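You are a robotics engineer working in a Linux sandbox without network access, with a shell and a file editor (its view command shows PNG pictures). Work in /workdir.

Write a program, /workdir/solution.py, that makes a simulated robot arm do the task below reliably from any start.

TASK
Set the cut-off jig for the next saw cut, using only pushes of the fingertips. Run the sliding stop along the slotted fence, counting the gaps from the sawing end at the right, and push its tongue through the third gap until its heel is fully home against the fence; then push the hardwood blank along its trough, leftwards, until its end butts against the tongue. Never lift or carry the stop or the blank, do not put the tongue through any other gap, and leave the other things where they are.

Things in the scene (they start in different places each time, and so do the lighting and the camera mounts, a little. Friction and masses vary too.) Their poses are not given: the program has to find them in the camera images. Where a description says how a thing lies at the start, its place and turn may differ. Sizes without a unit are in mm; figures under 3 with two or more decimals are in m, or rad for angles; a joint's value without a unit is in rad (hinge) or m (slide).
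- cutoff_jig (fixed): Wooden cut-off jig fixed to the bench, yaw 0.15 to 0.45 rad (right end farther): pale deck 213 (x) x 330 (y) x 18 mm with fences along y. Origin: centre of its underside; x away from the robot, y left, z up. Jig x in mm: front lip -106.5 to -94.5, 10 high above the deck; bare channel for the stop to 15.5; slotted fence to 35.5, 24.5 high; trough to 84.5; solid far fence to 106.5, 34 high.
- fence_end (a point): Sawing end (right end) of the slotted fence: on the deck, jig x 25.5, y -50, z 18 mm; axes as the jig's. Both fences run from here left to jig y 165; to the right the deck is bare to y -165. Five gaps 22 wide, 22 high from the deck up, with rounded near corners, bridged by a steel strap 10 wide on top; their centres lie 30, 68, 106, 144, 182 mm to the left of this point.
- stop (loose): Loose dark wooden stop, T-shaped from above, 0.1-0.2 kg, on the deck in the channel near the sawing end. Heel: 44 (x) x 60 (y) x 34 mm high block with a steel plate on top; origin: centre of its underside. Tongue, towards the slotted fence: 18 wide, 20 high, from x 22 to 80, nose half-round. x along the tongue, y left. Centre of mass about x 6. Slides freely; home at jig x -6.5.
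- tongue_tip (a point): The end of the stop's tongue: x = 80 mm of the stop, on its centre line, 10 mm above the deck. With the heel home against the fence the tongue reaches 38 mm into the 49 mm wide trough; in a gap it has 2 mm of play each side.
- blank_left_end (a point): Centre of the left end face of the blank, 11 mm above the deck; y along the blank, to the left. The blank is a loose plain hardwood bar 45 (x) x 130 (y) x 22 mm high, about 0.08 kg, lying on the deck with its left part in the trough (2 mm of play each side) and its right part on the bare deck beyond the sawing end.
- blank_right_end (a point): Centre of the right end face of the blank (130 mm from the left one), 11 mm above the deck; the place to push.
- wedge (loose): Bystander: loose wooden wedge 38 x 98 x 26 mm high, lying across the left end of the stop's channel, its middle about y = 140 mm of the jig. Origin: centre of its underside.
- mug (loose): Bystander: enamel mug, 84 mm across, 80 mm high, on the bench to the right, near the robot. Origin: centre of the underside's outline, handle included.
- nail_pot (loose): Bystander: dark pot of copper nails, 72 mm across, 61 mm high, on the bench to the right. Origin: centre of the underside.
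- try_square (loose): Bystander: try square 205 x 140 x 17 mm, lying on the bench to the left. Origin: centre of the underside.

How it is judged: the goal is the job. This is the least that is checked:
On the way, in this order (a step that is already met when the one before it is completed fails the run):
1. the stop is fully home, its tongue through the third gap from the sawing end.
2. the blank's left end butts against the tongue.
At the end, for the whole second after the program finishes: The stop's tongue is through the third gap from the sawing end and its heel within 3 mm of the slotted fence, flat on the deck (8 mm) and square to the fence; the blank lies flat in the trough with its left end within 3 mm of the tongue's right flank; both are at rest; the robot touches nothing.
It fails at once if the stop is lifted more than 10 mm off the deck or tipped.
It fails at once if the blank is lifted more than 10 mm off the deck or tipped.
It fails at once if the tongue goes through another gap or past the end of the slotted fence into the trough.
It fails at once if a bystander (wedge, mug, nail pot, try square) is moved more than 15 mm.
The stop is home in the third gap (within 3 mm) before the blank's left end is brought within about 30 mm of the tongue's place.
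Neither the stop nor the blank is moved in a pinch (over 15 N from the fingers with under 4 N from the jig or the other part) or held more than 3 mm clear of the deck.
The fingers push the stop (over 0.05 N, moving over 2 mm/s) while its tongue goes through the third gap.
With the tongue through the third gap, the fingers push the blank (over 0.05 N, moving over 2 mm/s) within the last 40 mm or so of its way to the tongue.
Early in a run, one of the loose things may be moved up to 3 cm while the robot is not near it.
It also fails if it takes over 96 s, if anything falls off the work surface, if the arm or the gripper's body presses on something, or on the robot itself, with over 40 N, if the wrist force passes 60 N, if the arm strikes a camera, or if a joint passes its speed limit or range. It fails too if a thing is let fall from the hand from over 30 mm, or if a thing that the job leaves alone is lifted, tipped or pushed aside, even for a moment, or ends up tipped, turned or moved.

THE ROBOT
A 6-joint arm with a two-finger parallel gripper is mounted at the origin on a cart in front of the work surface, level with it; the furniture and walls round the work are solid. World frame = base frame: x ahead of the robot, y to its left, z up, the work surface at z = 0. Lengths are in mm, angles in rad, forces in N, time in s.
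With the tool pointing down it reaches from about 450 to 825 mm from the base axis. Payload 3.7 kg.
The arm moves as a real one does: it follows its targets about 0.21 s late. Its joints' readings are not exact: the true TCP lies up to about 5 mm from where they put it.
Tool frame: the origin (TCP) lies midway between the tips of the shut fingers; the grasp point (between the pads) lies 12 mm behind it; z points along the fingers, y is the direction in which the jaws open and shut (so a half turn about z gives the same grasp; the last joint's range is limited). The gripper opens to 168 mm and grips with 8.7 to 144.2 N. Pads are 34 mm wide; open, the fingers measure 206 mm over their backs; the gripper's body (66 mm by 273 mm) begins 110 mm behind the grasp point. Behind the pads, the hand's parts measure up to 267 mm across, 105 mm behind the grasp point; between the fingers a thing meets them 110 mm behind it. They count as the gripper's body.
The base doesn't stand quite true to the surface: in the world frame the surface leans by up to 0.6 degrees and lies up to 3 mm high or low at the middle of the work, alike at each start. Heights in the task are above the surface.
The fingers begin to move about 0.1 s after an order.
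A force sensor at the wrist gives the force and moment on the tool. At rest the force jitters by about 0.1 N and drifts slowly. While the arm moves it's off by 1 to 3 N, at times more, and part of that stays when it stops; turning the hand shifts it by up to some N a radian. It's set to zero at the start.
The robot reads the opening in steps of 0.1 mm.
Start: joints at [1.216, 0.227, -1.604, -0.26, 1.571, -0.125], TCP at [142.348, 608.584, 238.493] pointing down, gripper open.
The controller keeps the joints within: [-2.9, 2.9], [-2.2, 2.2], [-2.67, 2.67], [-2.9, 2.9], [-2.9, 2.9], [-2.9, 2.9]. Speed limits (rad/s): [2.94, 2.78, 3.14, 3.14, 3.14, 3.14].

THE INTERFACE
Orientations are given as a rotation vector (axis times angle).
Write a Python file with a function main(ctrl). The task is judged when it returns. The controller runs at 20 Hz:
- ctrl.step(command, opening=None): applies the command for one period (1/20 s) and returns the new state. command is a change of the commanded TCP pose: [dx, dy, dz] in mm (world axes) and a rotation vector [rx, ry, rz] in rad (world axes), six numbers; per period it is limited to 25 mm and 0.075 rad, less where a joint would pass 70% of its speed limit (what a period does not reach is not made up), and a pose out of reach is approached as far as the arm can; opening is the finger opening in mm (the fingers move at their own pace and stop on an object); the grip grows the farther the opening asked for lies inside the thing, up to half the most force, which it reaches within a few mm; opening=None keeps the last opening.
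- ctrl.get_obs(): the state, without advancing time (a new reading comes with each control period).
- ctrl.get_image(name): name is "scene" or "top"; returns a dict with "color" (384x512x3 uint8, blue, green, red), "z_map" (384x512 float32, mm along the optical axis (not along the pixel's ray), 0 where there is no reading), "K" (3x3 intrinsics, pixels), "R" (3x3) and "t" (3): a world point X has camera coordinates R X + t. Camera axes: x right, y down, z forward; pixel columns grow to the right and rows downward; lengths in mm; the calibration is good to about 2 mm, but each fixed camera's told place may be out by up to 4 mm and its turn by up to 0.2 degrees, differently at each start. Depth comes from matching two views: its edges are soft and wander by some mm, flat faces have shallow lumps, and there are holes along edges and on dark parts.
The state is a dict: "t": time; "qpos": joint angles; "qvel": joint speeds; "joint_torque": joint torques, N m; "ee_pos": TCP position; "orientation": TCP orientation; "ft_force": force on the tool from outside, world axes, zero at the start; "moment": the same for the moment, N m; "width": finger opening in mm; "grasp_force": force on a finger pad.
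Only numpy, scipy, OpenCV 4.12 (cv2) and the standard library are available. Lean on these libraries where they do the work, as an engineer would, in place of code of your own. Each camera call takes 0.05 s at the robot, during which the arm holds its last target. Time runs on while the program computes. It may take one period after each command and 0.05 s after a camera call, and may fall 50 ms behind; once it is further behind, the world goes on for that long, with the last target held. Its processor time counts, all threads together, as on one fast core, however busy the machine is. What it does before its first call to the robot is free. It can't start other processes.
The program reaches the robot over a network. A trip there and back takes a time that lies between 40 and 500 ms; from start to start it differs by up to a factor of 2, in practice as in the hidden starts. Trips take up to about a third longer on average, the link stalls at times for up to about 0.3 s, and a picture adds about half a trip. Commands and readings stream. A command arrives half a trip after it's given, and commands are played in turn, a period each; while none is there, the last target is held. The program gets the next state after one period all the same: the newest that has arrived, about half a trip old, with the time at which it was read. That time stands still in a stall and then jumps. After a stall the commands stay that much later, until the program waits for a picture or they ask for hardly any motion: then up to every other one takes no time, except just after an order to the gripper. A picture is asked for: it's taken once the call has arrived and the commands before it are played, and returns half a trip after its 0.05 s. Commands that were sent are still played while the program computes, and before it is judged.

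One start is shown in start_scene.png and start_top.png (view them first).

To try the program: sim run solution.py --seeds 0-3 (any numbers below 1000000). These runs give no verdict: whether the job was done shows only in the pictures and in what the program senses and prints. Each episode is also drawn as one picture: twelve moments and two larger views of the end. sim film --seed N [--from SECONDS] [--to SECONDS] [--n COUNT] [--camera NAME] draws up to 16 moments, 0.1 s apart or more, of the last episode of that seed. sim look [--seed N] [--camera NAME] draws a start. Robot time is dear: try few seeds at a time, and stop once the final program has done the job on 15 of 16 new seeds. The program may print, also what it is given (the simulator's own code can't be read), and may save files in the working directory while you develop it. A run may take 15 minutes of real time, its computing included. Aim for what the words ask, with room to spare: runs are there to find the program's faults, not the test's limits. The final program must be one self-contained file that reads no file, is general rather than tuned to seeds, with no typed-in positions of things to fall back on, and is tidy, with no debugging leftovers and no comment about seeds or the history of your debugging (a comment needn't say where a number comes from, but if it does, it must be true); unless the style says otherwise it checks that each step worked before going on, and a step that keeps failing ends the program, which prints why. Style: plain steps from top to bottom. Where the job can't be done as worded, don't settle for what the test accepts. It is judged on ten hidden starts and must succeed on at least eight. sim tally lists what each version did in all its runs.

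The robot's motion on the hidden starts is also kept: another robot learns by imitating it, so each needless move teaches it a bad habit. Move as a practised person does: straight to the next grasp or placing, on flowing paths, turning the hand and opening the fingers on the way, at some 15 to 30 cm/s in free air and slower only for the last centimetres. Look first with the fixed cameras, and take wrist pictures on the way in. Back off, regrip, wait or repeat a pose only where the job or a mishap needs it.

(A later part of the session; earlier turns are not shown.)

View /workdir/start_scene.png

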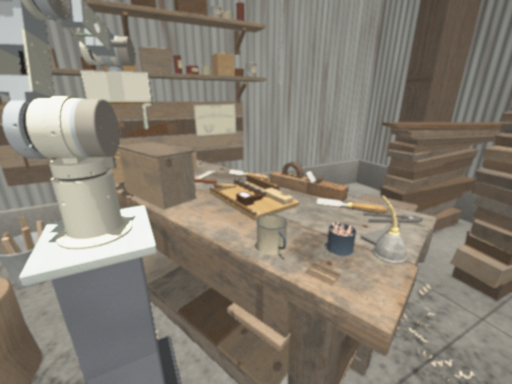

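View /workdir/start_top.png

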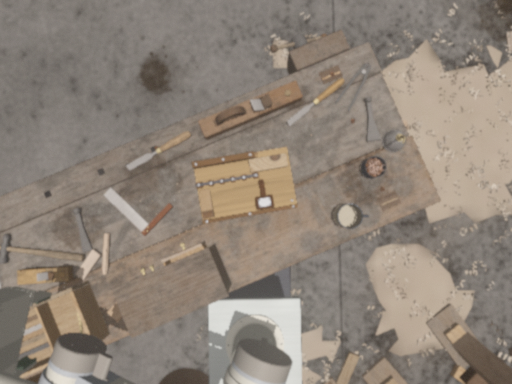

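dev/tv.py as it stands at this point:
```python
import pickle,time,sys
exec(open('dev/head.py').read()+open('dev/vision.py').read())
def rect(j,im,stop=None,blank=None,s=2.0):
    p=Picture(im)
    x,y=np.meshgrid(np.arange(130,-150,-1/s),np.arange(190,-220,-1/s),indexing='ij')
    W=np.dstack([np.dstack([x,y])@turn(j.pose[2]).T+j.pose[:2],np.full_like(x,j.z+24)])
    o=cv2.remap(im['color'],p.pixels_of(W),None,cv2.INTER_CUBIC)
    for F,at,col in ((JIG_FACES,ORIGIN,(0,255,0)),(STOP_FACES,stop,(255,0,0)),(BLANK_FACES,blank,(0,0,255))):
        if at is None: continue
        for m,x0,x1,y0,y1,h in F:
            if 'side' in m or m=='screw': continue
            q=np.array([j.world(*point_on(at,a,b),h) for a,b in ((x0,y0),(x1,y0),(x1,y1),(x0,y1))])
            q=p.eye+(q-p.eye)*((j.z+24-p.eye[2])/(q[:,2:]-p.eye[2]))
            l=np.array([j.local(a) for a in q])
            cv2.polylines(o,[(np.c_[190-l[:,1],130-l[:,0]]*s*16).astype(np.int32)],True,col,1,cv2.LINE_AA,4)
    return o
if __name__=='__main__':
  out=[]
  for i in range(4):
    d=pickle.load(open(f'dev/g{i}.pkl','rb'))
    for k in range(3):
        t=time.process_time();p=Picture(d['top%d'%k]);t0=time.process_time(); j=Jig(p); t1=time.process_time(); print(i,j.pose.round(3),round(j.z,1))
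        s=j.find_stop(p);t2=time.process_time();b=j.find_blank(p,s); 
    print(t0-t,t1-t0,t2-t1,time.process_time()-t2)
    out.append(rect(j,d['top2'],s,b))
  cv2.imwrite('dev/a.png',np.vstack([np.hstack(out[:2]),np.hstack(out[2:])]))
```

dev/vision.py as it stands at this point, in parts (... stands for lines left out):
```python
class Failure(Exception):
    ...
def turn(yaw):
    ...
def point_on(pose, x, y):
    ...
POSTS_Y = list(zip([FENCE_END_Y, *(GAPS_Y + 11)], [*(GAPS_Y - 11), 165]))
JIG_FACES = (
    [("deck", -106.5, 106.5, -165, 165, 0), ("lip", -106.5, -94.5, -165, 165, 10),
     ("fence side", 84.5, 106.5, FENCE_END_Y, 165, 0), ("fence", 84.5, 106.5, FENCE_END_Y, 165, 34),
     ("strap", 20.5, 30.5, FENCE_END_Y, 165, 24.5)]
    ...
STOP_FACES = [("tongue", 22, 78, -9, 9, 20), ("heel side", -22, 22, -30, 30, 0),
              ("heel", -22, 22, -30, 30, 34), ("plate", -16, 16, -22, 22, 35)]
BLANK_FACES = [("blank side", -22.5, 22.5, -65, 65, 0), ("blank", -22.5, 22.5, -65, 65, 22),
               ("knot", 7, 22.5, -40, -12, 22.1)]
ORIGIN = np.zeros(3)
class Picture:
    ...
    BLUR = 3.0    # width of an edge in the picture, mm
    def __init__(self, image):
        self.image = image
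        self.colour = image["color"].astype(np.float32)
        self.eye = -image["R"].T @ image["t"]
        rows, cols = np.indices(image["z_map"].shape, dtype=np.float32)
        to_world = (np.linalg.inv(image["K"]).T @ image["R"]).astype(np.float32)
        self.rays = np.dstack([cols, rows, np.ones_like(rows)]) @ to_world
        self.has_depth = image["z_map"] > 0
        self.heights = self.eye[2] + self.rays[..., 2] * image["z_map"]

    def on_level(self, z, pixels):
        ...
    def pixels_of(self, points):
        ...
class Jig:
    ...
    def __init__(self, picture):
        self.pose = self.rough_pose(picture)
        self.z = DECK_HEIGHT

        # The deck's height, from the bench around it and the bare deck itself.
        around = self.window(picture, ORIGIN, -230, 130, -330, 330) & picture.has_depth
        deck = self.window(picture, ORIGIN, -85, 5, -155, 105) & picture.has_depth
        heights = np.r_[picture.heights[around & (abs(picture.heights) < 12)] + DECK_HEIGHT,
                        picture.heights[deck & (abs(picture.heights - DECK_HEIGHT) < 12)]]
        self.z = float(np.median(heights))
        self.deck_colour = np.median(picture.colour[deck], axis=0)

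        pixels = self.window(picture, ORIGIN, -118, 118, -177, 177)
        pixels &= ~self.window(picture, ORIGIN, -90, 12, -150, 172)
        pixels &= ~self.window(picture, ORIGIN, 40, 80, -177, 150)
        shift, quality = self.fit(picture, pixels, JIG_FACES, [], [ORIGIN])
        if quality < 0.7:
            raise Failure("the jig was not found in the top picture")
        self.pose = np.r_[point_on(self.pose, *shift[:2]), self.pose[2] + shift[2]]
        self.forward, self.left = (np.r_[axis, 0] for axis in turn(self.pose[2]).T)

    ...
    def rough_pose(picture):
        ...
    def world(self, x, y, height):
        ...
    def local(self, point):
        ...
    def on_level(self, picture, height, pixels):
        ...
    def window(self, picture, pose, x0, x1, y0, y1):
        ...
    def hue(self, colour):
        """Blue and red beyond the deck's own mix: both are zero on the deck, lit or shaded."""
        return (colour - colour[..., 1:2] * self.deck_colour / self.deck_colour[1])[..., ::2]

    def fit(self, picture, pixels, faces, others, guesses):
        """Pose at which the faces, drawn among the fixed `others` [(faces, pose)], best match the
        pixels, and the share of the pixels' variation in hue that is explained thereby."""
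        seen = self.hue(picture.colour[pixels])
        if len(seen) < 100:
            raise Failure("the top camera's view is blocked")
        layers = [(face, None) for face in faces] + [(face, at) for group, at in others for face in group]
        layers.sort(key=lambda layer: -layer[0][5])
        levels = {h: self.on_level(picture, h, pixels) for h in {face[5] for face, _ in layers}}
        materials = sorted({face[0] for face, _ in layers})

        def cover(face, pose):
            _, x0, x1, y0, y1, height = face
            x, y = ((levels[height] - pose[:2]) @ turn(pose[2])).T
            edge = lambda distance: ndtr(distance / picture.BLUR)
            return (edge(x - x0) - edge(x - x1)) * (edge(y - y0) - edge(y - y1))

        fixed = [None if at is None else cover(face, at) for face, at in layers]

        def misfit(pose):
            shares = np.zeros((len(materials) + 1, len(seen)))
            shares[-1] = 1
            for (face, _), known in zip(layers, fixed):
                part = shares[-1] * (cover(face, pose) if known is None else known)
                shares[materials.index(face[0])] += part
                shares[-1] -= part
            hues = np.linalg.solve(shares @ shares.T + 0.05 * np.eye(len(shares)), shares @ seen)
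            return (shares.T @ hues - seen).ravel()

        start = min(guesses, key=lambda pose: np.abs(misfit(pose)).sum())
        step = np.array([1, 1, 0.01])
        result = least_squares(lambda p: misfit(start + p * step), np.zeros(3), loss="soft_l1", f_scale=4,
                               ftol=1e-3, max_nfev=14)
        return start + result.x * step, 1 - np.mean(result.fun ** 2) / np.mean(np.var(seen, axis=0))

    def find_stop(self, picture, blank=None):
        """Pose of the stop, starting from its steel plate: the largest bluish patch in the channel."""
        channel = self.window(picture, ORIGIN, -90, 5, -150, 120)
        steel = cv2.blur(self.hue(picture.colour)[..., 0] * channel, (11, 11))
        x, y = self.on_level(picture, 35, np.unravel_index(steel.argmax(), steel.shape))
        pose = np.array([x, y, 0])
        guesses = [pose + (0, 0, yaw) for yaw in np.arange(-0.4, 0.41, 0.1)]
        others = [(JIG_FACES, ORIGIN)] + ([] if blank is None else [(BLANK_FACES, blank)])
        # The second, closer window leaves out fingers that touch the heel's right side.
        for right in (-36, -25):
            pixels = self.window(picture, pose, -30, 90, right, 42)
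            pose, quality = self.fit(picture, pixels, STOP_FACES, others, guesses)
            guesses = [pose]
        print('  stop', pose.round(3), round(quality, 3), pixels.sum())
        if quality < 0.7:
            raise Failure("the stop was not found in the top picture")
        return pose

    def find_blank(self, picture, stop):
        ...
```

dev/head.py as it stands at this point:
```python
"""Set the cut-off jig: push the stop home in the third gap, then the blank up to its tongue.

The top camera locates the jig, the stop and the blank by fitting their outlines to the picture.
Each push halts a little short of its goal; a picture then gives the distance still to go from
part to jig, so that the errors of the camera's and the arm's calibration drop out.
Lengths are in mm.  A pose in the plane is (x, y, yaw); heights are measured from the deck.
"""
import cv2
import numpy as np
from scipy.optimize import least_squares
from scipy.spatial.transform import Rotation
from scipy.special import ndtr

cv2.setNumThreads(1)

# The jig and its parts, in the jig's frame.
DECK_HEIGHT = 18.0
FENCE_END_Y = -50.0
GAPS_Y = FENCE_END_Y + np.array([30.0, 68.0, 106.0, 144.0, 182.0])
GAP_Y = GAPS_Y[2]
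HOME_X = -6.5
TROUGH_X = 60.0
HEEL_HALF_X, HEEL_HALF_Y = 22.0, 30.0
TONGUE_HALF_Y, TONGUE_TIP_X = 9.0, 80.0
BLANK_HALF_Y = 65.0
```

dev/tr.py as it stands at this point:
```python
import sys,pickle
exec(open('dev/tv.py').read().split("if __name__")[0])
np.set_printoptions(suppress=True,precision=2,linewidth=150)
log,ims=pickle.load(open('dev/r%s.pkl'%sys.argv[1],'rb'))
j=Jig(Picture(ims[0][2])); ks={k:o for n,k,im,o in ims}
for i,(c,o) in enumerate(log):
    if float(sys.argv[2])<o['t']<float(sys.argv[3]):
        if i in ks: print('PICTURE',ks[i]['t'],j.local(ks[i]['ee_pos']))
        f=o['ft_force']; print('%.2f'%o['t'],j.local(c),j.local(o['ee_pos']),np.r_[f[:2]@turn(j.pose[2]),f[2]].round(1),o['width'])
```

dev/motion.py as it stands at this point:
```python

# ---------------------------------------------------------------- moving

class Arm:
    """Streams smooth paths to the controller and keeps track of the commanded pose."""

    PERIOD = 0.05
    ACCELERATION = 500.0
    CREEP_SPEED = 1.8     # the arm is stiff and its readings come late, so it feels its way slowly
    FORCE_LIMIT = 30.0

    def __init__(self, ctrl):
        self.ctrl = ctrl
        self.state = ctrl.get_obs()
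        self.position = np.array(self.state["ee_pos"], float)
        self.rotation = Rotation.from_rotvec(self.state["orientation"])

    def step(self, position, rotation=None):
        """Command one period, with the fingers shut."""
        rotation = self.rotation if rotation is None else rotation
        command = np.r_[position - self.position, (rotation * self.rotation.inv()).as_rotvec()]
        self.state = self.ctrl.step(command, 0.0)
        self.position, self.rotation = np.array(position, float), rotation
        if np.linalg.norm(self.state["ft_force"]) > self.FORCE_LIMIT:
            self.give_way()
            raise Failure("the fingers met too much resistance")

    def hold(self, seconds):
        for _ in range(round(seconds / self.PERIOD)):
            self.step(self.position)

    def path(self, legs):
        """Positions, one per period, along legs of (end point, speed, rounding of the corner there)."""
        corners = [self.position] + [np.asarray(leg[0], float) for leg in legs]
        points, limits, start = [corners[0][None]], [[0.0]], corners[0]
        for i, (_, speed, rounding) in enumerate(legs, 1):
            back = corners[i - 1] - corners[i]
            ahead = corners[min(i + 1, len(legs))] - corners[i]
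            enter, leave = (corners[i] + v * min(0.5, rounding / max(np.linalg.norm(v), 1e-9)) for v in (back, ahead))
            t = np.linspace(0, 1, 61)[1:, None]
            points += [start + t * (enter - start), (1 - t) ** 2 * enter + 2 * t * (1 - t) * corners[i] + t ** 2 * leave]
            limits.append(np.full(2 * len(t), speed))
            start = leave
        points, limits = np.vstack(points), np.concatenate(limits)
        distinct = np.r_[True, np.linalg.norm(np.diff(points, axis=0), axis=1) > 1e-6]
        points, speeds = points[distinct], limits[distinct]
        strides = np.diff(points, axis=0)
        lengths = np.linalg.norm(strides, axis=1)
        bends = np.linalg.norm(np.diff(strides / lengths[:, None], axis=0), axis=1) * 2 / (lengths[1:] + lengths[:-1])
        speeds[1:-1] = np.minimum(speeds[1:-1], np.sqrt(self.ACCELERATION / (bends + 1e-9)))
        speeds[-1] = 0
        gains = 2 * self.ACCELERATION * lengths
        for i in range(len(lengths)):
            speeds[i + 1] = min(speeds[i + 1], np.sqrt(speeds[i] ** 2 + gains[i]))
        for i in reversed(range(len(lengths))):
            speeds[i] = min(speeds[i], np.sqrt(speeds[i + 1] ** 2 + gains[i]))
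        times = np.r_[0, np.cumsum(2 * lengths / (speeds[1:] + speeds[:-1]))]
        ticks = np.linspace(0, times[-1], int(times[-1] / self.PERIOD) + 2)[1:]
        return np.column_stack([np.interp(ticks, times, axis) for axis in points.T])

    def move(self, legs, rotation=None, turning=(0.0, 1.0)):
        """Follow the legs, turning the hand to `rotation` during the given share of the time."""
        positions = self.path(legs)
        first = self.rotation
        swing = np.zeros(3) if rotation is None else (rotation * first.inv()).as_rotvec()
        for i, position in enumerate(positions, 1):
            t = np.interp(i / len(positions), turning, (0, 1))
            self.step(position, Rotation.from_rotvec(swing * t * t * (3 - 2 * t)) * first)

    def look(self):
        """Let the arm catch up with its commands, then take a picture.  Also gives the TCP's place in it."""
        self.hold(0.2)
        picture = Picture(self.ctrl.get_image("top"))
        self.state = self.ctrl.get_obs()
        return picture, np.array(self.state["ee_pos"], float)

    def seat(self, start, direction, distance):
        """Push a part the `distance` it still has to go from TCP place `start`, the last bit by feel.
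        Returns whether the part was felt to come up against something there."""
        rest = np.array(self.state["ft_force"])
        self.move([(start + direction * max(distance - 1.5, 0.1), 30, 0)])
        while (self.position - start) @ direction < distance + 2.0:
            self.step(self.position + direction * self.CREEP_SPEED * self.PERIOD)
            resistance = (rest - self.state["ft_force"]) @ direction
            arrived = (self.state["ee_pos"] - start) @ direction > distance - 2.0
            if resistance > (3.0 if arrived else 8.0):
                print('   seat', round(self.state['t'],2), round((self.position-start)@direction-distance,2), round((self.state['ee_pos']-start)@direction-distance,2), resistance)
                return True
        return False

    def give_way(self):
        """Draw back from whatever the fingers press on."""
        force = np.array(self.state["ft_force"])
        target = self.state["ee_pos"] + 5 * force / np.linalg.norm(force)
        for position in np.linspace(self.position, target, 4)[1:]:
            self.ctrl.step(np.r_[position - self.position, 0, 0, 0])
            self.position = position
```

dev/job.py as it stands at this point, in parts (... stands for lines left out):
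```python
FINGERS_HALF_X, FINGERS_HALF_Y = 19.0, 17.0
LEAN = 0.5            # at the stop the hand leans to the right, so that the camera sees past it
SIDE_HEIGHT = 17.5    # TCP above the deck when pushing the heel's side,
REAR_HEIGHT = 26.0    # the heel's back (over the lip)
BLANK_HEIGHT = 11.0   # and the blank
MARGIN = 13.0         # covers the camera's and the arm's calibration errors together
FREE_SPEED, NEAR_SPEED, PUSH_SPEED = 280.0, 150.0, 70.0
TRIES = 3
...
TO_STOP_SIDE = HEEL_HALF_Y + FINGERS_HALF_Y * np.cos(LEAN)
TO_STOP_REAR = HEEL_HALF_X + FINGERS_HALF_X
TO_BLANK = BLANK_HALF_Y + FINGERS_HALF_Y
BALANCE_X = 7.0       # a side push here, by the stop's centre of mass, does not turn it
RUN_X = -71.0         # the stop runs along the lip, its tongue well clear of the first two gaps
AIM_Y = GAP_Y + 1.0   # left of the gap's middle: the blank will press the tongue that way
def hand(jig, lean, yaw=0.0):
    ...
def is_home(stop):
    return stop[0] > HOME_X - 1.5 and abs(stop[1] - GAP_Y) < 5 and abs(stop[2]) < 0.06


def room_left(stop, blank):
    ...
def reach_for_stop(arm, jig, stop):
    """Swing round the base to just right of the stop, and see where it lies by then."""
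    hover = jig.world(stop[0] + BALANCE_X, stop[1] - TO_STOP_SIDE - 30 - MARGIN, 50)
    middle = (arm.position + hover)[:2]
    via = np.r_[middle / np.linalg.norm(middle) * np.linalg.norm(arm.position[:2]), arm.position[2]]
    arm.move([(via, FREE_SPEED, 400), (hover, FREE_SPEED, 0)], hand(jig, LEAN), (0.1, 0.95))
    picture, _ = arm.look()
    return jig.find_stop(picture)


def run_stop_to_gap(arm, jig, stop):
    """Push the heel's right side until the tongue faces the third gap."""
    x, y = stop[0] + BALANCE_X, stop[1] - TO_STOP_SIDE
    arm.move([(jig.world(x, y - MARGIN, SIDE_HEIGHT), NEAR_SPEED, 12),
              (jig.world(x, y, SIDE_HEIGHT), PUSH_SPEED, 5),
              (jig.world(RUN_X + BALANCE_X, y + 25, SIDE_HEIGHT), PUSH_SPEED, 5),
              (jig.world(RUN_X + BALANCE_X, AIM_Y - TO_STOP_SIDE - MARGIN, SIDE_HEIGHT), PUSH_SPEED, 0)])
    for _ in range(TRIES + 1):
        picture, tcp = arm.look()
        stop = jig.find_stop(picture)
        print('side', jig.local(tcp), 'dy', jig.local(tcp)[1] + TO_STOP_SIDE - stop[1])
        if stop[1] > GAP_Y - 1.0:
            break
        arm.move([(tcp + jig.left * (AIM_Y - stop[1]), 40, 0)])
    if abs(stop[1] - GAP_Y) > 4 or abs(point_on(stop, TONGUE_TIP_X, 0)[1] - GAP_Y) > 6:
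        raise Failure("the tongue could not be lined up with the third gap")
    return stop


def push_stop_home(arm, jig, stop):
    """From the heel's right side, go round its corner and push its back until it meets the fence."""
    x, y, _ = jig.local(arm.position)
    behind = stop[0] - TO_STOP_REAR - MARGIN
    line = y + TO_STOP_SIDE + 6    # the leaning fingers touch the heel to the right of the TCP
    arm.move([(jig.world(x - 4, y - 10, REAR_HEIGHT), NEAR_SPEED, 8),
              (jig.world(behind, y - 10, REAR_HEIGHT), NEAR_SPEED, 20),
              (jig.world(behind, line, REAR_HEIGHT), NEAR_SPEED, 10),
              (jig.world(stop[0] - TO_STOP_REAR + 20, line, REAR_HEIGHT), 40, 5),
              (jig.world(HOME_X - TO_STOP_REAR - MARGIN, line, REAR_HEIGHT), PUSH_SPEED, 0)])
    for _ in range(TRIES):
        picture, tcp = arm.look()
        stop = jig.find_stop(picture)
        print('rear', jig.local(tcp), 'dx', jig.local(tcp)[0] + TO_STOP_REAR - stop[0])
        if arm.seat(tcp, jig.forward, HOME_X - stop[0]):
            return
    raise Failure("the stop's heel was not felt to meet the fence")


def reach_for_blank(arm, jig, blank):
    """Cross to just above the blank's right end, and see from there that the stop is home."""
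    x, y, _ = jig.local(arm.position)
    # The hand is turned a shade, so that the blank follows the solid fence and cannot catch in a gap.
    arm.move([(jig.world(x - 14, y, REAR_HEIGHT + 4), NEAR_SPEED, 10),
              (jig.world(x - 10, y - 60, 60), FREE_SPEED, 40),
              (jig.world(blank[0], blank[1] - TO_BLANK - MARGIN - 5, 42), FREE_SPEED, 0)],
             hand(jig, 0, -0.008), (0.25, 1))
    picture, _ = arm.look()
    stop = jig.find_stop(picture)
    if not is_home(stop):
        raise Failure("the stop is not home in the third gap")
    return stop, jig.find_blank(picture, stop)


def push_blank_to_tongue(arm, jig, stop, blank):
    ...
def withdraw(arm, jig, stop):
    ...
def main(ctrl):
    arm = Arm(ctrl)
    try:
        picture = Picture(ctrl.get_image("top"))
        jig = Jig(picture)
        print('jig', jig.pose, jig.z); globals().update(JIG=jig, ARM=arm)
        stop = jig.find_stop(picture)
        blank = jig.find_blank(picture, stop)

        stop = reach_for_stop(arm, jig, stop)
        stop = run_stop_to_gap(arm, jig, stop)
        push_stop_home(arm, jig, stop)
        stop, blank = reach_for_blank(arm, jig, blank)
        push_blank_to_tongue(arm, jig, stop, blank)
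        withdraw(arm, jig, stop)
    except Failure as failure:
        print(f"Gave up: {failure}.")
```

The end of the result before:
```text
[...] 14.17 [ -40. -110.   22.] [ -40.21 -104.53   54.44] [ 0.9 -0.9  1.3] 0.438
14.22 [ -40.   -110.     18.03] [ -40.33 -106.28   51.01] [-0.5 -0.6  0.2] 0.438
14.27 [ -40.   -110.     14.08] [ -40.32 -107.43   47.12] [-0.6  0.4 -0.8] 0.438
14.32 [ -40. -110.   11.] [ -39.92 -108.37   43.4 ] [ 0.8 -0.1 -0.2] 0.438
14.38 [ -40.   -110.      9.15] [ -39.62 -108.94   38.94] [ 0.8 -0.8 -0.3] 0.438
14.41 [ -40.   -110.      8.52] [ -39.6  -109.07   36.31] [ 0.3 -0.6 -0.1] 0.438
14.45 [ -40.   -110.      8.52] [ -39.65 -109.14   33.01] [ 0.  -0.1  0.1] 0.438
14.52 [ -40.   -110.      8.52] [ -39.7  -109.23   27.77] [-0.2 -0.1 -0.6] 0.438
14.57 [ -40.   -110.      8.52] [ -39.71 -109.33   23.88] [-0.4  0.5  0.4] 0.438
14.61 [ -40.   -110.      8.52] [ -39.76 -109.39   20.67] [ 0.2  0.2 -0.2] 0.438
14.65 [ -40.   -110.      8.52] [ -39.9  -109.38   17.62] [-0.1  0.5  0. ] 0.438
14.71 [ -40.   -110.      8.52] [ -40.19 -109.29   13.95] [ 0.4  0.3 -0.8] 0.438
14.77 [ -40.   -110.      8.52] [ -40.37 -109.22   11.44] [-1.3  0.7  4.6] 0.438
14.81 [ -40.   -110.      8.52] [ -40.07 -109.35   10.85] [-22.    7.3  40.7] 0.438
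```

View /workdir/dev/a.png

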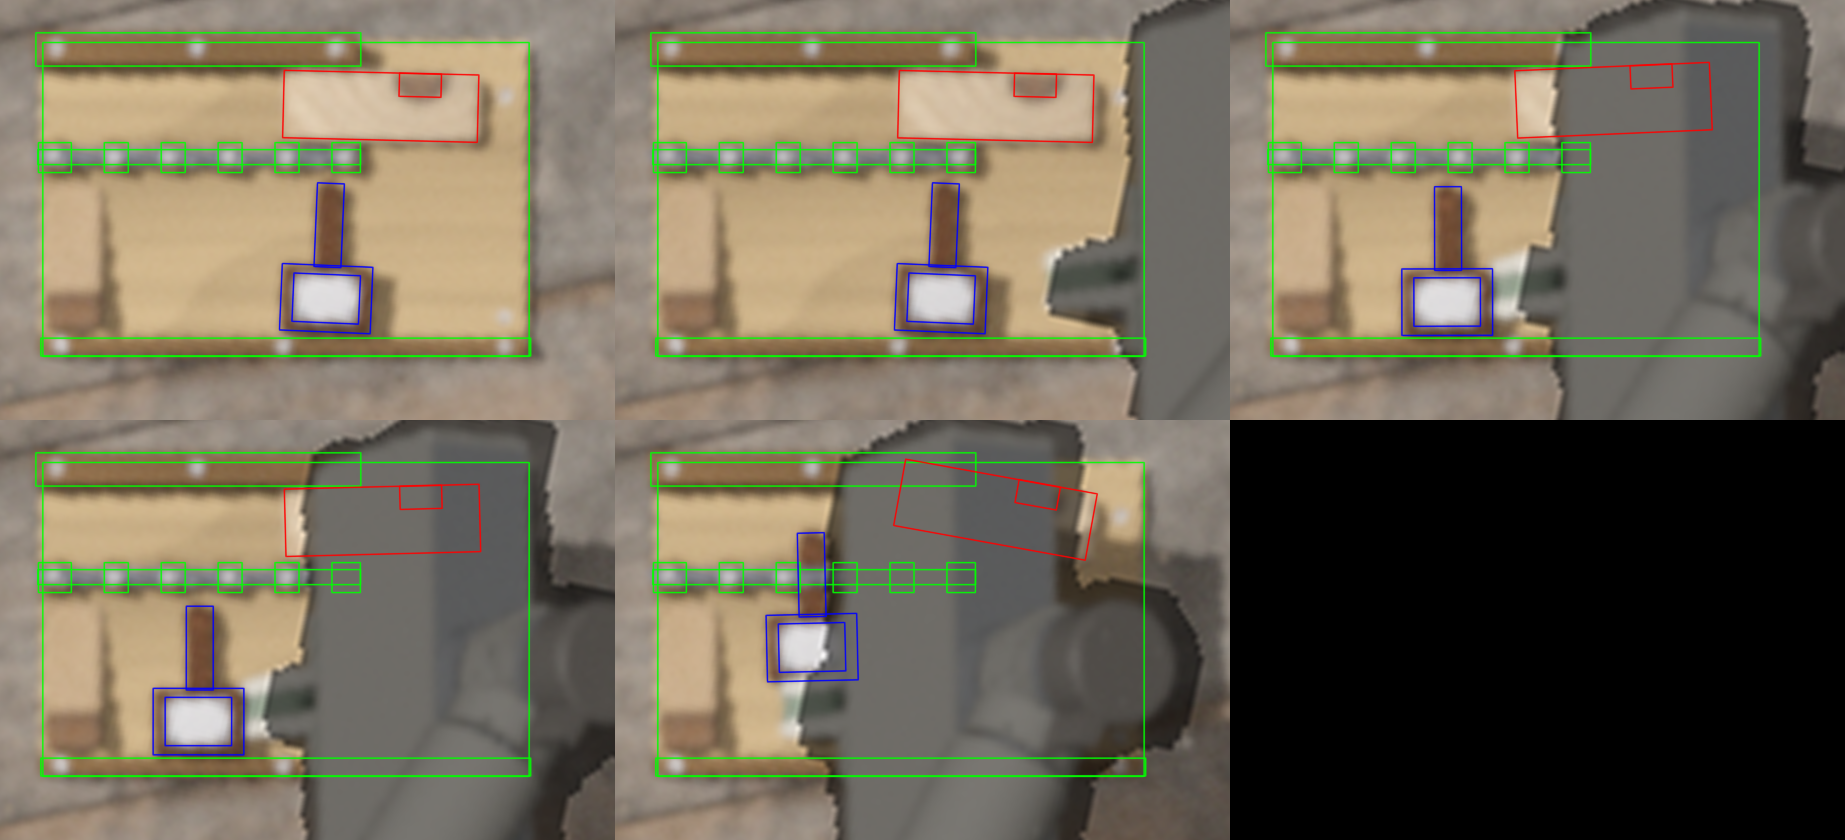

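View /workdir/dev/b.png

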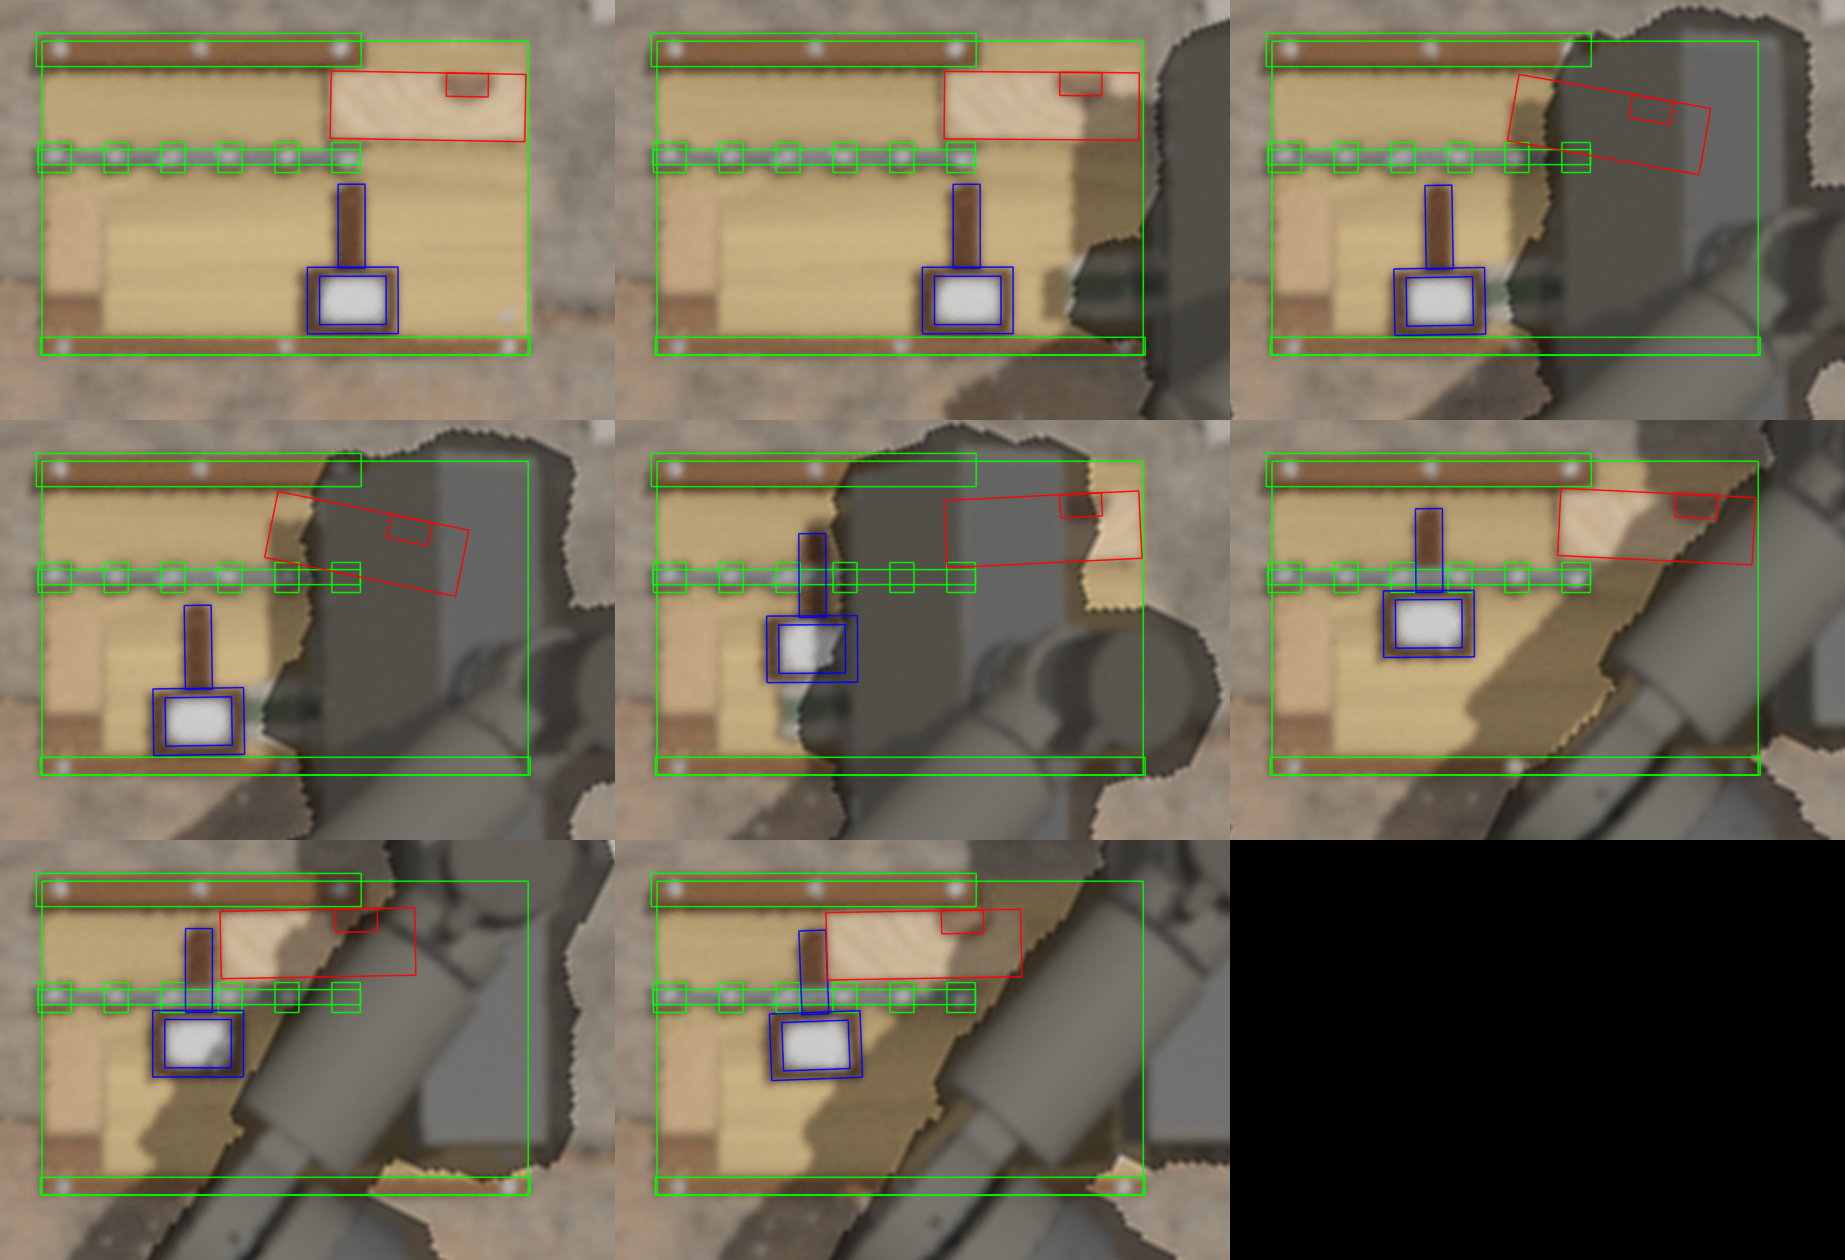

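```bash
cd /workdir; python3 - <<'E'
s=open('dev/vision.py').read()
a=s.index("        self.z = DECK_HEIGHT\n"); b=s.index("        self.deck_colour")
s=s[:a]+"        deck = self.window(picture, ORIGIN, -85, 5, -155, 105)\n"+s[b:]
s=s.replace("self.z","DECK_Z").replace("DECK_HEIGHT","DECK_Z").replace('''        self.has_depth = image["z_map"] > 0\n''','')
s=s.replace('''        # The second, closer window leaves out fingers that touch the heel's right side.
        for right in (-36, -25):
            pixels = self.window(picture, pose, -30, 90, right, 42)
''','''        # The second, closer window leaves out fingers that touch the heel's back or right side.
        for back, right in ((-30, -36), (BACK, -25)):
            pixels = self.window(picture, pose, back, 90, right, 42)
''')
s=s.replace('''            hues = np.linalg.solve(shares @ shares.T + 0.05 * np.eye(len(shares)), shares @ seen)
            return (shares.T @ hues - seen).ravel()
''','''            if SHADE: shares *= np.clip(green / np.maximum(best_mix(shares, green), 20), 0.4, 1.6)
            return (best_mix(shares, seen) - seen).ravel()
''')
s=s.replace('''        def misfit(pose):''','''        def best_mix(shares, values):
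            return shares.T @ np.linalg.solve(shares @ shares.T + 0.05 * np.eye(len(shares)), shares @ values)

        def misfit(pose):''')
s=s.replace('''        seen = self.hue(picture.colour[pixels])
''','''        seen, green = self.hue(picture.colour[pixels]), picture.colour[pixels][:, 1]
''')
open('dev/vision.py','w').write(s)
s=open('dev/head.py').read()
s=s.replace("DECK_HEIGHT = 18.0\n","DECK_Z = 18.0 + 2.5    # the deck's thickness, and the bench's height as the arm found it by touch\n")
open('dev/head.py','w').write(s)
E
cat > dev/ev.py <<'E'
import sys,pickle
exec(open('dev/tv.py').read().split("if __name__")[0].replace("exec(open('dev/head.py').read()+open('dev/vision.py').read())","exec((open('dev/head.py').read()+open('dev/vision.py').read()).replace('print(','('))"))
np.set_printoptions(suppress=True,precision=2,linewidth=200)
def contact(j,log,k,ax):
    for c,o in log[k+8:]:
        if -(o['ft_force'][:2]@turn(j.pose[2]))[ax]>2: return j.local(o['ee_pos'])[ax]
for key in sys.argv[1:]:
  log,ims=pickle.load(open('dev/r%s.pkl'%key,'rb')); print(key)
  for SHADE,BACK in ((0,-30),(0,-17),(1,-30),(1,-17)):
    P=[Picture(i[2]) for i in ims]; j=Jig(P[0]); S=[j.find_stop(p) for p in P[:6]]
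    x=j.local(ims[4][3]['ee_pos'])[0]
    r=['rear err %.2f'%(S[4][0]-(-6.5-(contact(j,log,ims[4][1],0)-x))),S[3]*[1,1,100],S[4]*[1,1,100]]
    if len(P)>7:
        B=[j.find_blank(P[i],S[5] if i>4 else S[0]) for i in (0,5,6,7)]; sf=j.find_stop(P[7],B[-1])
        L=[point_on(b,0,65)[1] for b in B]; fl=lambda s:point_on(s,66,-9)[1]
        y=j.local(ims[6][3]['ee_pos'])[1]
        r+=[S[5]*[1,1,100],sf*[1,1,100],'static %.2f'%(L[1]-L[0]),'blank err %.2f'%(contact(j,log,ims[6][1],1)-y-(fl(S[5])-L[2])),'gap %.2f'%(fl(sf)-L[3]),np.array([b[2]*100 for b in B])]
    print(' ',SHADE,BACK,*r)
E
OMP_NUM_THREADS=1 python3 dev/ev.py 25940 45102 14632 29075; sed -i 's/^j=Jig/SHADE=1;BACK=-17;j=Jig/' dev/tr.py; python3 dev/tr.py 14632 18 20.5;python3 dev/tr.py 45102 12.4 14
```

```text
25940
  0 -30 rear err -0.56 [-71.94  56.27   0.62] [-23.07  58.51  -0.68] [-6.49 58.27 -1.65] [-6.5  57.77 -0.64] static -0.08 blank err -0.56 gap -0.54 [-1.79 -2.6  -1.1  -2.6 ]
  0 -17 rear err -0.63 [-71.89  56.29   0.6 ] [-23.14  58.17  -0.67] [-6.51 58.27 -1.66] [-6.54 57.77 -0.63] static -0.08 blank err -0.56 gap -0.53 [-1.79 -2.6  -1.1  -2.6 ]
  1 -30 rear err -0.75 [-72.04  56.12   0.24] [-23.27  58.5   -1.4 ] [-6.52 58.14 -1.95] [-6.52 57.64 -0.88] static -0.21 blank err -0.69 gap -1.01 [-1.68 -2.31 -0.82 -2.33]
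  1 -17 rear err -0.74 [-71.93  56.21   0.07] [-23.25  58.22  -1.2 ] [-6.58 58.16 -1.98] [-6.6  57.66 -0.9 ] static -0.21 blank err -0.69 gap -1.00 [-1.68 -2.31 -0.82 -2.33]
45102
  0 -30 rear err -1.60 [-70.07  57.18   0.09] [-20.35  58.37  -1.48] [-6.6  57.85 -0.62] [-6.63 57.7  -1.25] static -0.23 blank err -0.40 gap -1.36 [-2.6  -2.54 -2.21 -1.58]
  0 -17 rear err -1.69 [-70.1   57.18   0.11] [-20.44  58.1   -1.08] [-6.62 57.86 -0.61] [-6.65 57.72 -1.23] static -0.23 blank err -0.41 gap -1.33 [-2.6  -2.54 -2.21 -1.58]
  1 -30 rear err -1.78 [-70.06  56.96  -0.01] [-20.54  58.32  -1.66] [-6.57 57.77 -0.82] [-6.59 57.62 -1.28] static -0.22 blank err -0.53 gap -1.43 [-2.41 -2.39 -2.06 -1.43]
  1 -17 rear err -1.89 [-70.1   56.99  -0.07] [-20.65  57.65  -0.63] [-6.59 57.8  -0.83] [-6.59 57.66 -1.31] static -0.22 blank err -0.54 gap -1.41 [-2.41 -2.4  -2.06 -1.43]
14632
  0 -30 rear err -1.63 [-70.54  57.07   1.53] [-22.69  58.13   0.8 ] [-6.29 56.94  0.56] [-7.44 55.53  1.98] static 0.83 blank err -0.75 gap -1.32 [-1.78 -4.59  1.97  1.65]
  0 -17 rear err -1.56 [-70.49  57.12   1.47] [-22.63  57.52   0.15] [-6.3  56.94  0.56] [-7.44 55.54  2.1 ] static 0.83 blank err -0.75 gap -1.23 [-1.78 -4.59  1.97  1.65]
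  1 -30 rear err -1.20 [-70.7  57.2   2.1] [-22.27  57.86   0.04] [-6.25 57.11  0.92] [-7.23 55.72  2.21] static 0.24 blank err -1.75 gap -0.66 [-1.69 -3.45  2.7   1.67]
  1 -17 rear err -1.22 [-70.51  57.33   1.88] [-22.28  56.82   1.16] [-6.29 57.08  0.95] [-7.25 55.74  2.29] static 0.24 blank err -1.75 gap -0.58 [-1.69 -3.45  2.69  1.67]
29075
  0 -30 rear err -2.58 [-71.18  57.23  -0.1 ] [-22.31  58.09   2.23]
  0 -17 rear err -2.64 [-71.14  57.27  -0.15] [-22.37  57.71   2.04]
  1 -30 rear err -2.80 [-71.33  56.54  -0.3 ] [-22.53  57.88   0.8 ]
  1 -17 rear err -2.95 [-71.26  56.78  -0.66] [-22.68  57.27   1.42]
PICTURE 18.2 [  60.68 -111.65    4.65]
18.25 [  60.65 -110.7     4.23] [  60.61 -111.58    4.59] [ 0.5 -0.3  0.6] 0.438
18.30 [  60.66 -109.44    4.41] [  60.59 -111.51    4.57] [ 0.5 -0.2  0.5] 0.438
18.32 [  60.67 -108.17    4.58] [  60.6  -111.48    4.57] [ 0.4 -0.3  0.5] 0.438
18.38 [  60.68 -107.68    4.65] [  60.6  -111.4     4.58] [ 0.4 -0.3  0.4] 0.438
18.44 [  60.68 -107.59    4.65] [  60.62 -111.3     4.59] [ 0.4 -0.   0.3] 0.438
18.49 [  60.68 -107.5     4.65] [  60.64 -111.24    4.6 ] [0.3 0.  0.2] 0.438
18.55 [  60.68 -107.41    4.65] [  60.65 -111.18    4.6 ] [ 0.3 -0.   0.1] 0.438
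18.59 [  60.68 -107.32    4.65] [  60.65 -111.12    4.6 ] [ 0.3 -0.1 -0. ] 0.438
18.62 [  60.68 -107.23    4.65] [  60.64 -111.02    4.59] [ 0.2 -0.5 -0.1] 0.438
18.68 [  60.68 -107.14    4.65] [  60.61 -110.66    4.6 ] [ 0.3 -0.7 -0.2] 0.438
18.71 [  60.68 -107.05    4.65] [  60.59 -110.25    4.61] [ 0.1 -0.7 -0.2] 0.438
18.76 [  60.68 -106.96    4.65] [  60.61 -109.43    4.7 ] [ 0.3 -0.1 -0.1] 0.438
18.85 [  60.68 -106.87    4.65] [  60.82 -108.18    5.06] [0.7 0.3 0. ] 0.438
18.89 [  60.68 -106.78    4.65] [  60.92 -107.84    5.22] [0.3 0.1 0.1] 0.438
18.94 [  60.68 -106.69    4.65] [  60.98 -107.59    5.31] [ 0.3 -0.1 -0. ] 0.438
18.99 [  60.68 -106.6     4.65] [  60.97 -107.41    5.31] [ 0.4 -0.  -0.1] 0.438
19.04 [  60.68 -106.51    4.65] [  60.95 -107.32    5.29] [ 0.3 -0.7  0.4] 0.438
19.10 [  60.68 -106.42    4.65] [  60.95 -107.28    5.29] [ 0.4 -0.8  0.5] 0.438
19.14 [  60.68 -106.33    4.65] [  60.93 -107.25    5.3 ] [ 0.4 -1.5  0.5] 0.438
19.19 [  60.68 -106.24    4.65] [  60.91 -107.21    5.3 ] [ 0.3 -1.9  0.4] 0.438
19.25 [  60.68 -106.15    4.65] [  60.87 -107.14    5.3 ] [ 0.2 -2.4  0.7] 0.438
19.28 [  60.68 -106.06    4.65] [  60.86 -107.09    5.3 ] [ 0.2 -2.4  0.4] 0.438
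19.32 [  60.68 -105.97    4.65] [  60.84 -107.02    5.29] [ 0.1 -2.6  0.5] 0.438
19.40 [  60.68 -105.88    4.65] [  60.84 -106.87    5.29] [ 0.2 -2.9  0.6] 0.438
19.42 [  60.68 -105.79    4.65] [  60.84 -106.83    5.29] [ 0.1 -2.9  0.6] 0.438
19.50 [  60.68 -105.7     4.65] [  60.83 -106.68    5.29] [ 0.1 -3.   0.8] 0.438
19.53 [  60.68 -105.61    4.65] [  60.82 -106.63    5.29] [ 0.1 -3.3  0.8] 0.438
19.58 [  60.68 -106.21    4.75] [  60.81 -106.53    5.28] [ 0.  -3.3  0.9] 0.438
19.62 [  60.68 -108.      5.08] [  60.81 -106.45    5.29] [-0.1 -3.5  0.9] 0.438
19.68 [  60.68 -110.98    5.61] [  60.8  -106.36    5.29] [-0.2 -3.6  0.9] 0.438
19.75 [  60.68 -115.05    6.55] [  60.78 -106.28    5.29] [-0.1 -4.2  0.8] 0.438
19.78 [  60.68 -119.35    8.72] [  60.76 -106.25    5.29] [ 0.  -4.7  0.7] 0.438
19.84 [  60.68 -123.76   12.43] [  60.72 -106.23    5.3 ] [ 0.  -5.3  0.4] 0.438
19.90 [  60.67 -128.28   17.72] [  60.67 -106.22    5.3 ] [ 0.1 -5.6 -0. ] 0.438
19.94 [  60.67 -132.97   23.44] [  60.64 -106.21    5.3 ] [ 0.1 -5.6 -0.2] 0.438
19.98 [  60.67 -137.66   29.15] [  60.64 -106.22    5.31] [ 0.1 -5.5 -0.2] 0.438
20.03 [  60.67 -142.36   34.86] [  60.65 -106.24    5.32] [-0.1 -4.2 -0.5] 0.438
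20.07 [  60.67 -147.05   40.57] [  60.71 -106.4     5.42] [-0.3  0.1 -0.6] 0.438
20.12 [  60.67 -151.73   46.28] [  61.07 -107.19    5.81] [ 0.3  2.1 -0.3] 0.438
20.20 [  60.67 -155.97   51.43] [  61.34 -111.25    7.24] [1.  1.9 0. ] 0.438
20.25 [  60.66 -159.44   55.66] [  61.22 -115.      8.85] [ 1.1  1.2 -0.4] 0.438
20.30 [  60.66 -162.13   58.94] [  60.87 -119.15   11.06] [ 0.4  0.6 -1.4] 0.438
20.35 [  60.66 -164.05   61.27] [  60.51 -123.59   14.33] [ 0.6  0.3 -1.4] 0.438
20.38 [  60.66 -165.1    62.55] [  60.45 -125.92   16.47] [ 0.4 -0.1 -1. ] 0.438
20.43 [  60.66 -165.61   63.17] [  60.57 -130.69   21.48] [ 1.7  0.6 -1.5] 0.438
12.42 [-49.99  61.52  20.84] [-60.04  61.38  21.  ] [-1.5 -0.2  1.2] 0.438
12.49 [-48.66  61.54  20.91] [-59.86  61.4   21.01] [-1.6  0.2  1.2] 0.438
12.54 [-48.13  61.55  20.93] [-59.43  61.42  21.06] [-1.2  0.1  0.7] 0.438
12.59 [-48.04  61.55  20.93] [-58.75  61.42  21.1 ] [-1.3  0.2  0.3] 0.438
12.65 [-47.95  61.55  20.93] [-57.66  61.45  21.13] [-1.1 -0.   0.5] 0.438
12.70 [-47.86  61.55  20.93] [-56.56  61.5   21.14] [-1.2 -0.4  0.4] 0.438
12.74 [-47.77  61.55  20.93] [-55.56  61.57  21.14] [-1.2 -0.2  0.8] 0.438
12.80 [-47.68  61.55  20.93] [-54.09  61.64  21.14] [-1.3  0.1  0.8] 0.438
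12.85 [-47.59  61.55  20.93] [-52.78  61.7   21.16] [-1.4 -0.1  0.9] 0.438
12.90 [-47.5   61.55  20.93] [-51.49  61.74  21.2 ] [-1.1 -0.2  0.6] 0.438
12.95 [-47.41  61.55  20.93] [-50.35  61.8   21.21] [-1.  -0.5  1. ] 0.438
13.00 [-47.32  61.55  20.93] [-49.51  61.86  21.19] [-0.9 -0.6  1.1] 0.438
13.03 [-47.23  61.55  20.93] [-49.11  61.88  21.19] [-1.1 -0.4  1.4] 0.438
13.08 [-47.14  61.55  20.93] [-48.69  61.89  21.21] [-0.8 -0.3  1.2] 0.438
13.15 [-47.05  61.55  20.93] [-48.35  61.82  21.27] [-2.7 -1.3  0.6] 0.438
13.17 [-46.96  61.55  20.93] [-48.3   61.79  21.28] [-3.7 -1.4  0.9] 0.438
13.22 [-46.87  61.55  20.93] [-48.25  61.74  21.25] [-5.9 -0.8  1.8] 0.438
13.27 [-47.44  61.55  21.07] [-48.22  61.72  21.2 ] [-7.8 -0.3  3.3] 0.438
13.35 [-49.18  61.55  21.5 ] [-48.17  61.7   21.15] [-11.3   0.4   7.3] 0.438
13.40 [-52.06  61.55  22.21] [-48.14  61.69  21.13] [-13.5   0.8   9.4] 0.438
13.44 [-55.41  61.42  23.1 ] [-48.12  61.68  21.11] [-15.3   1.3  11.4] 0.438
13.47 [-57.78  60.49  24.17] [-48.11  61.67  21.1 ] [-16.8   1.5  13. ] 0.438
13.53 [-59.38  58.65  25.51] [-48.09  61.67  21.07] [-18.3   1.6  15.1] 0.438
13.60 [-60.23  55.62  27.29] [-48.07  61.65  21.05] [-21.1   2.1  18.2] 0.438
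13.65 [-60.18  51.35  29.48] [-48.06  61.65  21.04] [-22.3   2.2  20. ] 0.438
13.69 [-59.83  46.    32.16] [-48.06  61.66  21.04] [-21.3   1.7  19.9] 0.438
13.74 [-59.4   39.59  35.36] [-48.1   61.67  21.09] [-17.    1.   13.9] 0.438
13.79 [-58.89  32.11  39.1 ] [-48.35  61.72  21.33] [-2.  -0.5 -0.8] 0.438
13.85 [-57.94  23.62  43.01] [-49.25  61.92  22.04] [0.3 0.2 0.9] 0.438
13.89 [-56.08  14.93  46.22] [-50.86  62.04  22.6 ] [-0.2  0.2  0.1] 0.438
13.93 [-53.31   6.13  48.66] [-52.36  61.99  23.21] [-0.8  0.3  0.4] 0.438
13.97 [-49.57  -2.83  50.35] [-54.61  61.12  24.37] [-1.7  1.1  1.4] 0.438
```

```bash
cd /workdir; python3 - <<'E'
s=open('dev/vision.py').read()
s=s.replace('''            if SHADE: shares *= np.clip(green / np.maximum(best_mix(shares, green), 20), 0.4, 1.6)
            return (best_mix(shares, seen) - seen).ravel()
''','''            hues = np.linalg.solve(shares @ shares.T + 0.05 * np.eye(len(shares)), shares @ seen)
            return (shares.T @ hues - seen).ravel()
''')
s=s.replace('''        def best_mix(shares, values):
            return shares.T @ np.linalg.solve(shares @ shares.T + 0.05 * np.eye(len(shares)), shares @ values)

''','')
s=s.replace('''        seen, green = self.hue(picture.colour[pixels]), picture.colour[pixels][:, 1]
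''','''        seen = self.hue(picture.colour[pixels])
''').replace('(BACK, -25)','(-19, -25)')
open('dev/vision.py','w').write(s)
s=open('dev/motion.py').read()
a=s.index('    def look'); b=s.index('    def give_way')
s=s[:a]+'''
    def look(self):
        picture = Picture(self.ctrl.get_image("top"))
        self.state = self.ctrl.get_obs()
        return picture

    def measure(self):
        """A picture taken once the arm has caught up with its commands, and the TCP's place in it."""
        self.hold(0.35)
        return self.look(), np.array(self.state["ee_pos"], float)

    def seat(self, start, direction, distance):
        """Push a part the `distance` it still has to go from TCP place `start`, the last bit by feel.
        Returns whether the part was felt to come up against something."""
        rest = np.array(self.state["ft_force"])
        self.move([(start + direction * max(distance - 2.0, 0.1), 30, 0)])
        while (self.position - start) @ direction < distance + 2.0:
            self.step(self.position + direction * self.CREEP_SPEED * self.PERIOD)
            resistance = (rest - self.state["ft_force"]) @ direction
            arrived = (self.state["ee_pos"] - start) @ direction > distance - 2.0
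            if resistance > (2.0 if arrived else 5.0):
                print('   seat', round(self.state['t'],2), round((self.position-start)@direction-distance,2), round((self.state['ee_pos']-start)@direction-distance,2), resistance)
                return True
        return False

'''+s[b:]
s=s.replace("CREEP_SPEED = 1.8","CREEP_SPEED = 1.5").replace("\n\n\n    def look","\n\n    def look")
open('dev/motion.py','w').write(s)
s=open('dev/job.py').read()
s=s.replace("picture, tcp = arm.look()","picture, tcp = arm.measure()").replace("picture, _ = arm.look()","picture = arm.look()")
s=s.replace("    picture = arm.look()\n    return jig.find_stop(picture)","    return jig.find_stop(arm.look())")
s=s.replace('Picture(ctrl.get_image("top"))','arm.look()').replace("; globals().update(JIG=jig, ARM=arm)","").replace(", jig.z)",")")
s=s.replace("HOME_X - 1.5 and abs(stop[1] - GAP_Y) < 5 and abs(stop[2]) < 0.06","HOME_X - 2.5 and abs(stop[1] - GAP_Y) < 5 and abs(stop[2]) < 0.08")
s=s.replace('''stop[1] - TO_STOP_SIDE
    arm.move''','''stop[1] - TO_STOP_SIDE
    halt = AIM_Y - TO_STOP_SIDE - MARGIN
    arm.move''').replace("y + 25, SIDE","y + (halt - y) / 3, SIDE").replace("BALANCE_X, AIM_Y - TO_STOP_SIDE - MARGIN, SIDE","BALANCE_X, halt, SIDE")
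open('dev/job.py','w').write(s)
E
sed -i 's/SHADE=1;BACK=-17;//' dev/tr.py
cat dev/head.py dev/vision.py dev/motion.py dev/job.py dev/log.py > dev/run.py; sim run dev/run.py --seeds 2,4,5,6
```

```text
seed 2: ran (22.22 s, 0.29 s of it while the program computed)
  peaks (forces smoothed over 0.04 s; joint_speed as a share of its limit): {'wrist_N': 12.38, 'joint_speed': 0.27}
  printed:
    jig [583.649  19.044   0.179]
      stop [-69.205 -27.034  -0.043] 0.983 673
      blank [ 59.488 -63.476  -0.024] 0.9 1246
      stop [-69.211 -27.034  -0.039] 0.983 673
      stop [-71.749  45.878  -0.005] 0.982 664
    side [-63.902  -1.172  17.965] dy -2.131082560974086
      stop [-71.655  57.01   -0.004] 0.98 664
    side [-63.779   9.969  18.472] dy -2.1218420711090573
      stop [-19.495  57.799   0.019] 0.967 513
    rear [-60.484  60.879  26.846] dx 0.01028139530949801
       seat 12.93 -0.35 -0.92 2.149855141436649
      stop [-6.61  58.182  0.007] 0.982 631
      blank [ 59.599 -64.266  -0.03 ] 0.958 972
      blank [ 62.136 -26.54   -0.035] 0.956 632
    blank [  59.967 -110.613   11.444] dy -2.0737300625989725
       seat 19.5 1.08 0.37 2.133520191843033
      blank [ 62.06  -13.918  -0.012] 0.949 838
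      stop [-6.726 58.293  0.011] 0.978 649
    Jig set: heel 0.2 mm from the fence, blank -1.1 mm from the tongue.
    log 29075
seed 4: ran (23.47 s, 0.29 s of it while the program computed)
  peaks (forces smoothed over 0.04 s; joint_speed as a share of its limit): {'wrist_N': 14.51, 'joint_speed': 0.26}
  printed:
    jig [ 547.322 -105.018    0.172]
      stop [-69.131 -45.588  -0.015] 0.988 690
      blank [ 59.682 -70.335  -0.016] 0.907 1312
      stop [-69.158 -45.613  -0.015] 0.988 690
      stop [-70.91   48.209   0.01 ] 0.984 722
    side [-63.956  -1.086  17.896] dy -4.3766171430575795
      stop [-70.902  56.99    0.012] 0.988 668
    side [-63.781   7.76   18.448] dy -4.310195586630762
      stop [-26.015  57.211   0.018] 0.978 651
    rear [-60.511  58.574  26.8  ] dx 6.503369816917754
       seat 14.33 0.18 -0.46 3.031307747573205
      stop [-6.536 57.352  0.007] 0.983 682
      blank [ 59.885 -69.709  -0.016] 0.93 1203
      blank [ 61.202 -24.922  -0.018] 0.924 826
    blank [  59.911 -111.424   11.378] dy -4.501464507532162
       seat 20.71 0.7 0.02 2.0168133324908464
      blank [ 61.575 -15.915  -0.006] 0.945 1118
      stop [-6.626 57.283 -0.008] 0.981 690
    Jig set: heel 0.1 mm from the fence, blank -1.3 mm from the tongue.
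    log 52223
seed 5: ran (23.45 s, 0.29 s of it while the program computed)
  peaks (forces smoothed over 0.04 s; joint_speed as a share of its limit): {'wrist_N': 11.85, 'joint_speed': 0.27}
  printed:
    jig [553.264 -18.122   0.234]
      stop [-69.988 -45.748  -0.015] 0.986 662
      blank [ 58.369 -50.244  -0.017] 0.889 1223
      stop [-69.982 -45.741  -0.013] 0.986 662
      stop [-71.633  45.952   0.012] 0.989 660
    side [-63.902  -1.15   17.943] dy -2.183555048531076
      stop [-71.446  56.895   0.015] 0.985 666
    side [-63.742   9.909  18.461] dy -2.067366272984003
      stop [-22.589  57.253   0.009] 0.977 529
    rear [-60.469  60.78   26.796] dx 3.1200196897964503
       seat 13.91 0.47 -0.09 2.582759707534396
      stop [-6.586 57.466  0.005] 0.982 680
      blank [ 58.995 -48.843  -0.034] 0.823 917
      blank [ 62.022 -25.627  -0.022] 0.824 669
    blank [  59.957 -111.325   11.442] dy -3.6984395083130686
       seat 20.74 1.9 1.21 2.5531029665737655
      blank [ 61.82  -15.26   -0.007] 0.821 899
      stop [-6.552 57.495 -0.004] 0.98 680
    Jig set: heel 0.1 mm from the fence, blank -1.5 mm from the tongue.
    log 35233
seed 6: ran (23.47 s, 0.3 s of it while the program computed)
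  peaks (forces smoothed over 0.04 s; joint_speed as a share of its limit): {'wrist_N': 18.43, 'joint_speed': 0.28}
  printed:
    jig [503.16  -80.415   0.265]
      stop [-68.432 -32.978  -0.004] 0.99 680
      blank [ 60.274 -89.677  -0.008] 0.956 1269
      stop [-68.47  -33.     -0.003] 0.99 680
      stop [-71.567  43.647   0.017] 0.987 680
    side [-63.954  -1.019  17.885] dy 0.2527956561439524
      stop [-71.66   57.167   0.018] 0.987 648
    side [-63.835  12.355  18.349] dy 0.1067488290793861
      stop [-21.496  57.494   0.013] 0.984 610
    rear [-60.861  63.396  26.588] dx 1.6342035670855246
       seat 14.45 0.47 -0.18 3.142347524805019
      stop [-6.674 57.955  0.006] 0.985 680
      blank [ 60.145 -89.107  -0.015] 0.941 1218
      blank [ 61.617 -30.5    -0.028] 0.947 715
    blank [  60.041 -111.029   11.455] dy 1.4717396521088553
       seat 20.65 -0.73 -2.17 5.7686464462056914
      blank [ 61.602 -15.675  -0.015] 0.947 972
      stop [-6.743 57.819 -0.001] 0.984 666
    Jig set: heel 0.2 mm from the fence, blank -0.5 mm from the tongue.
    log 24483
seed 2 drawn, picture: /workdir/pics/film_13_2.png
seed 4 drawn, picture: /workdir/pics/film_13_4.png
seed 5 drawn, picture: /workdir/pics/film_13_5.png
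seed 6 drawn, picture: /workdir/pics/film_13_6.png
4 run
```

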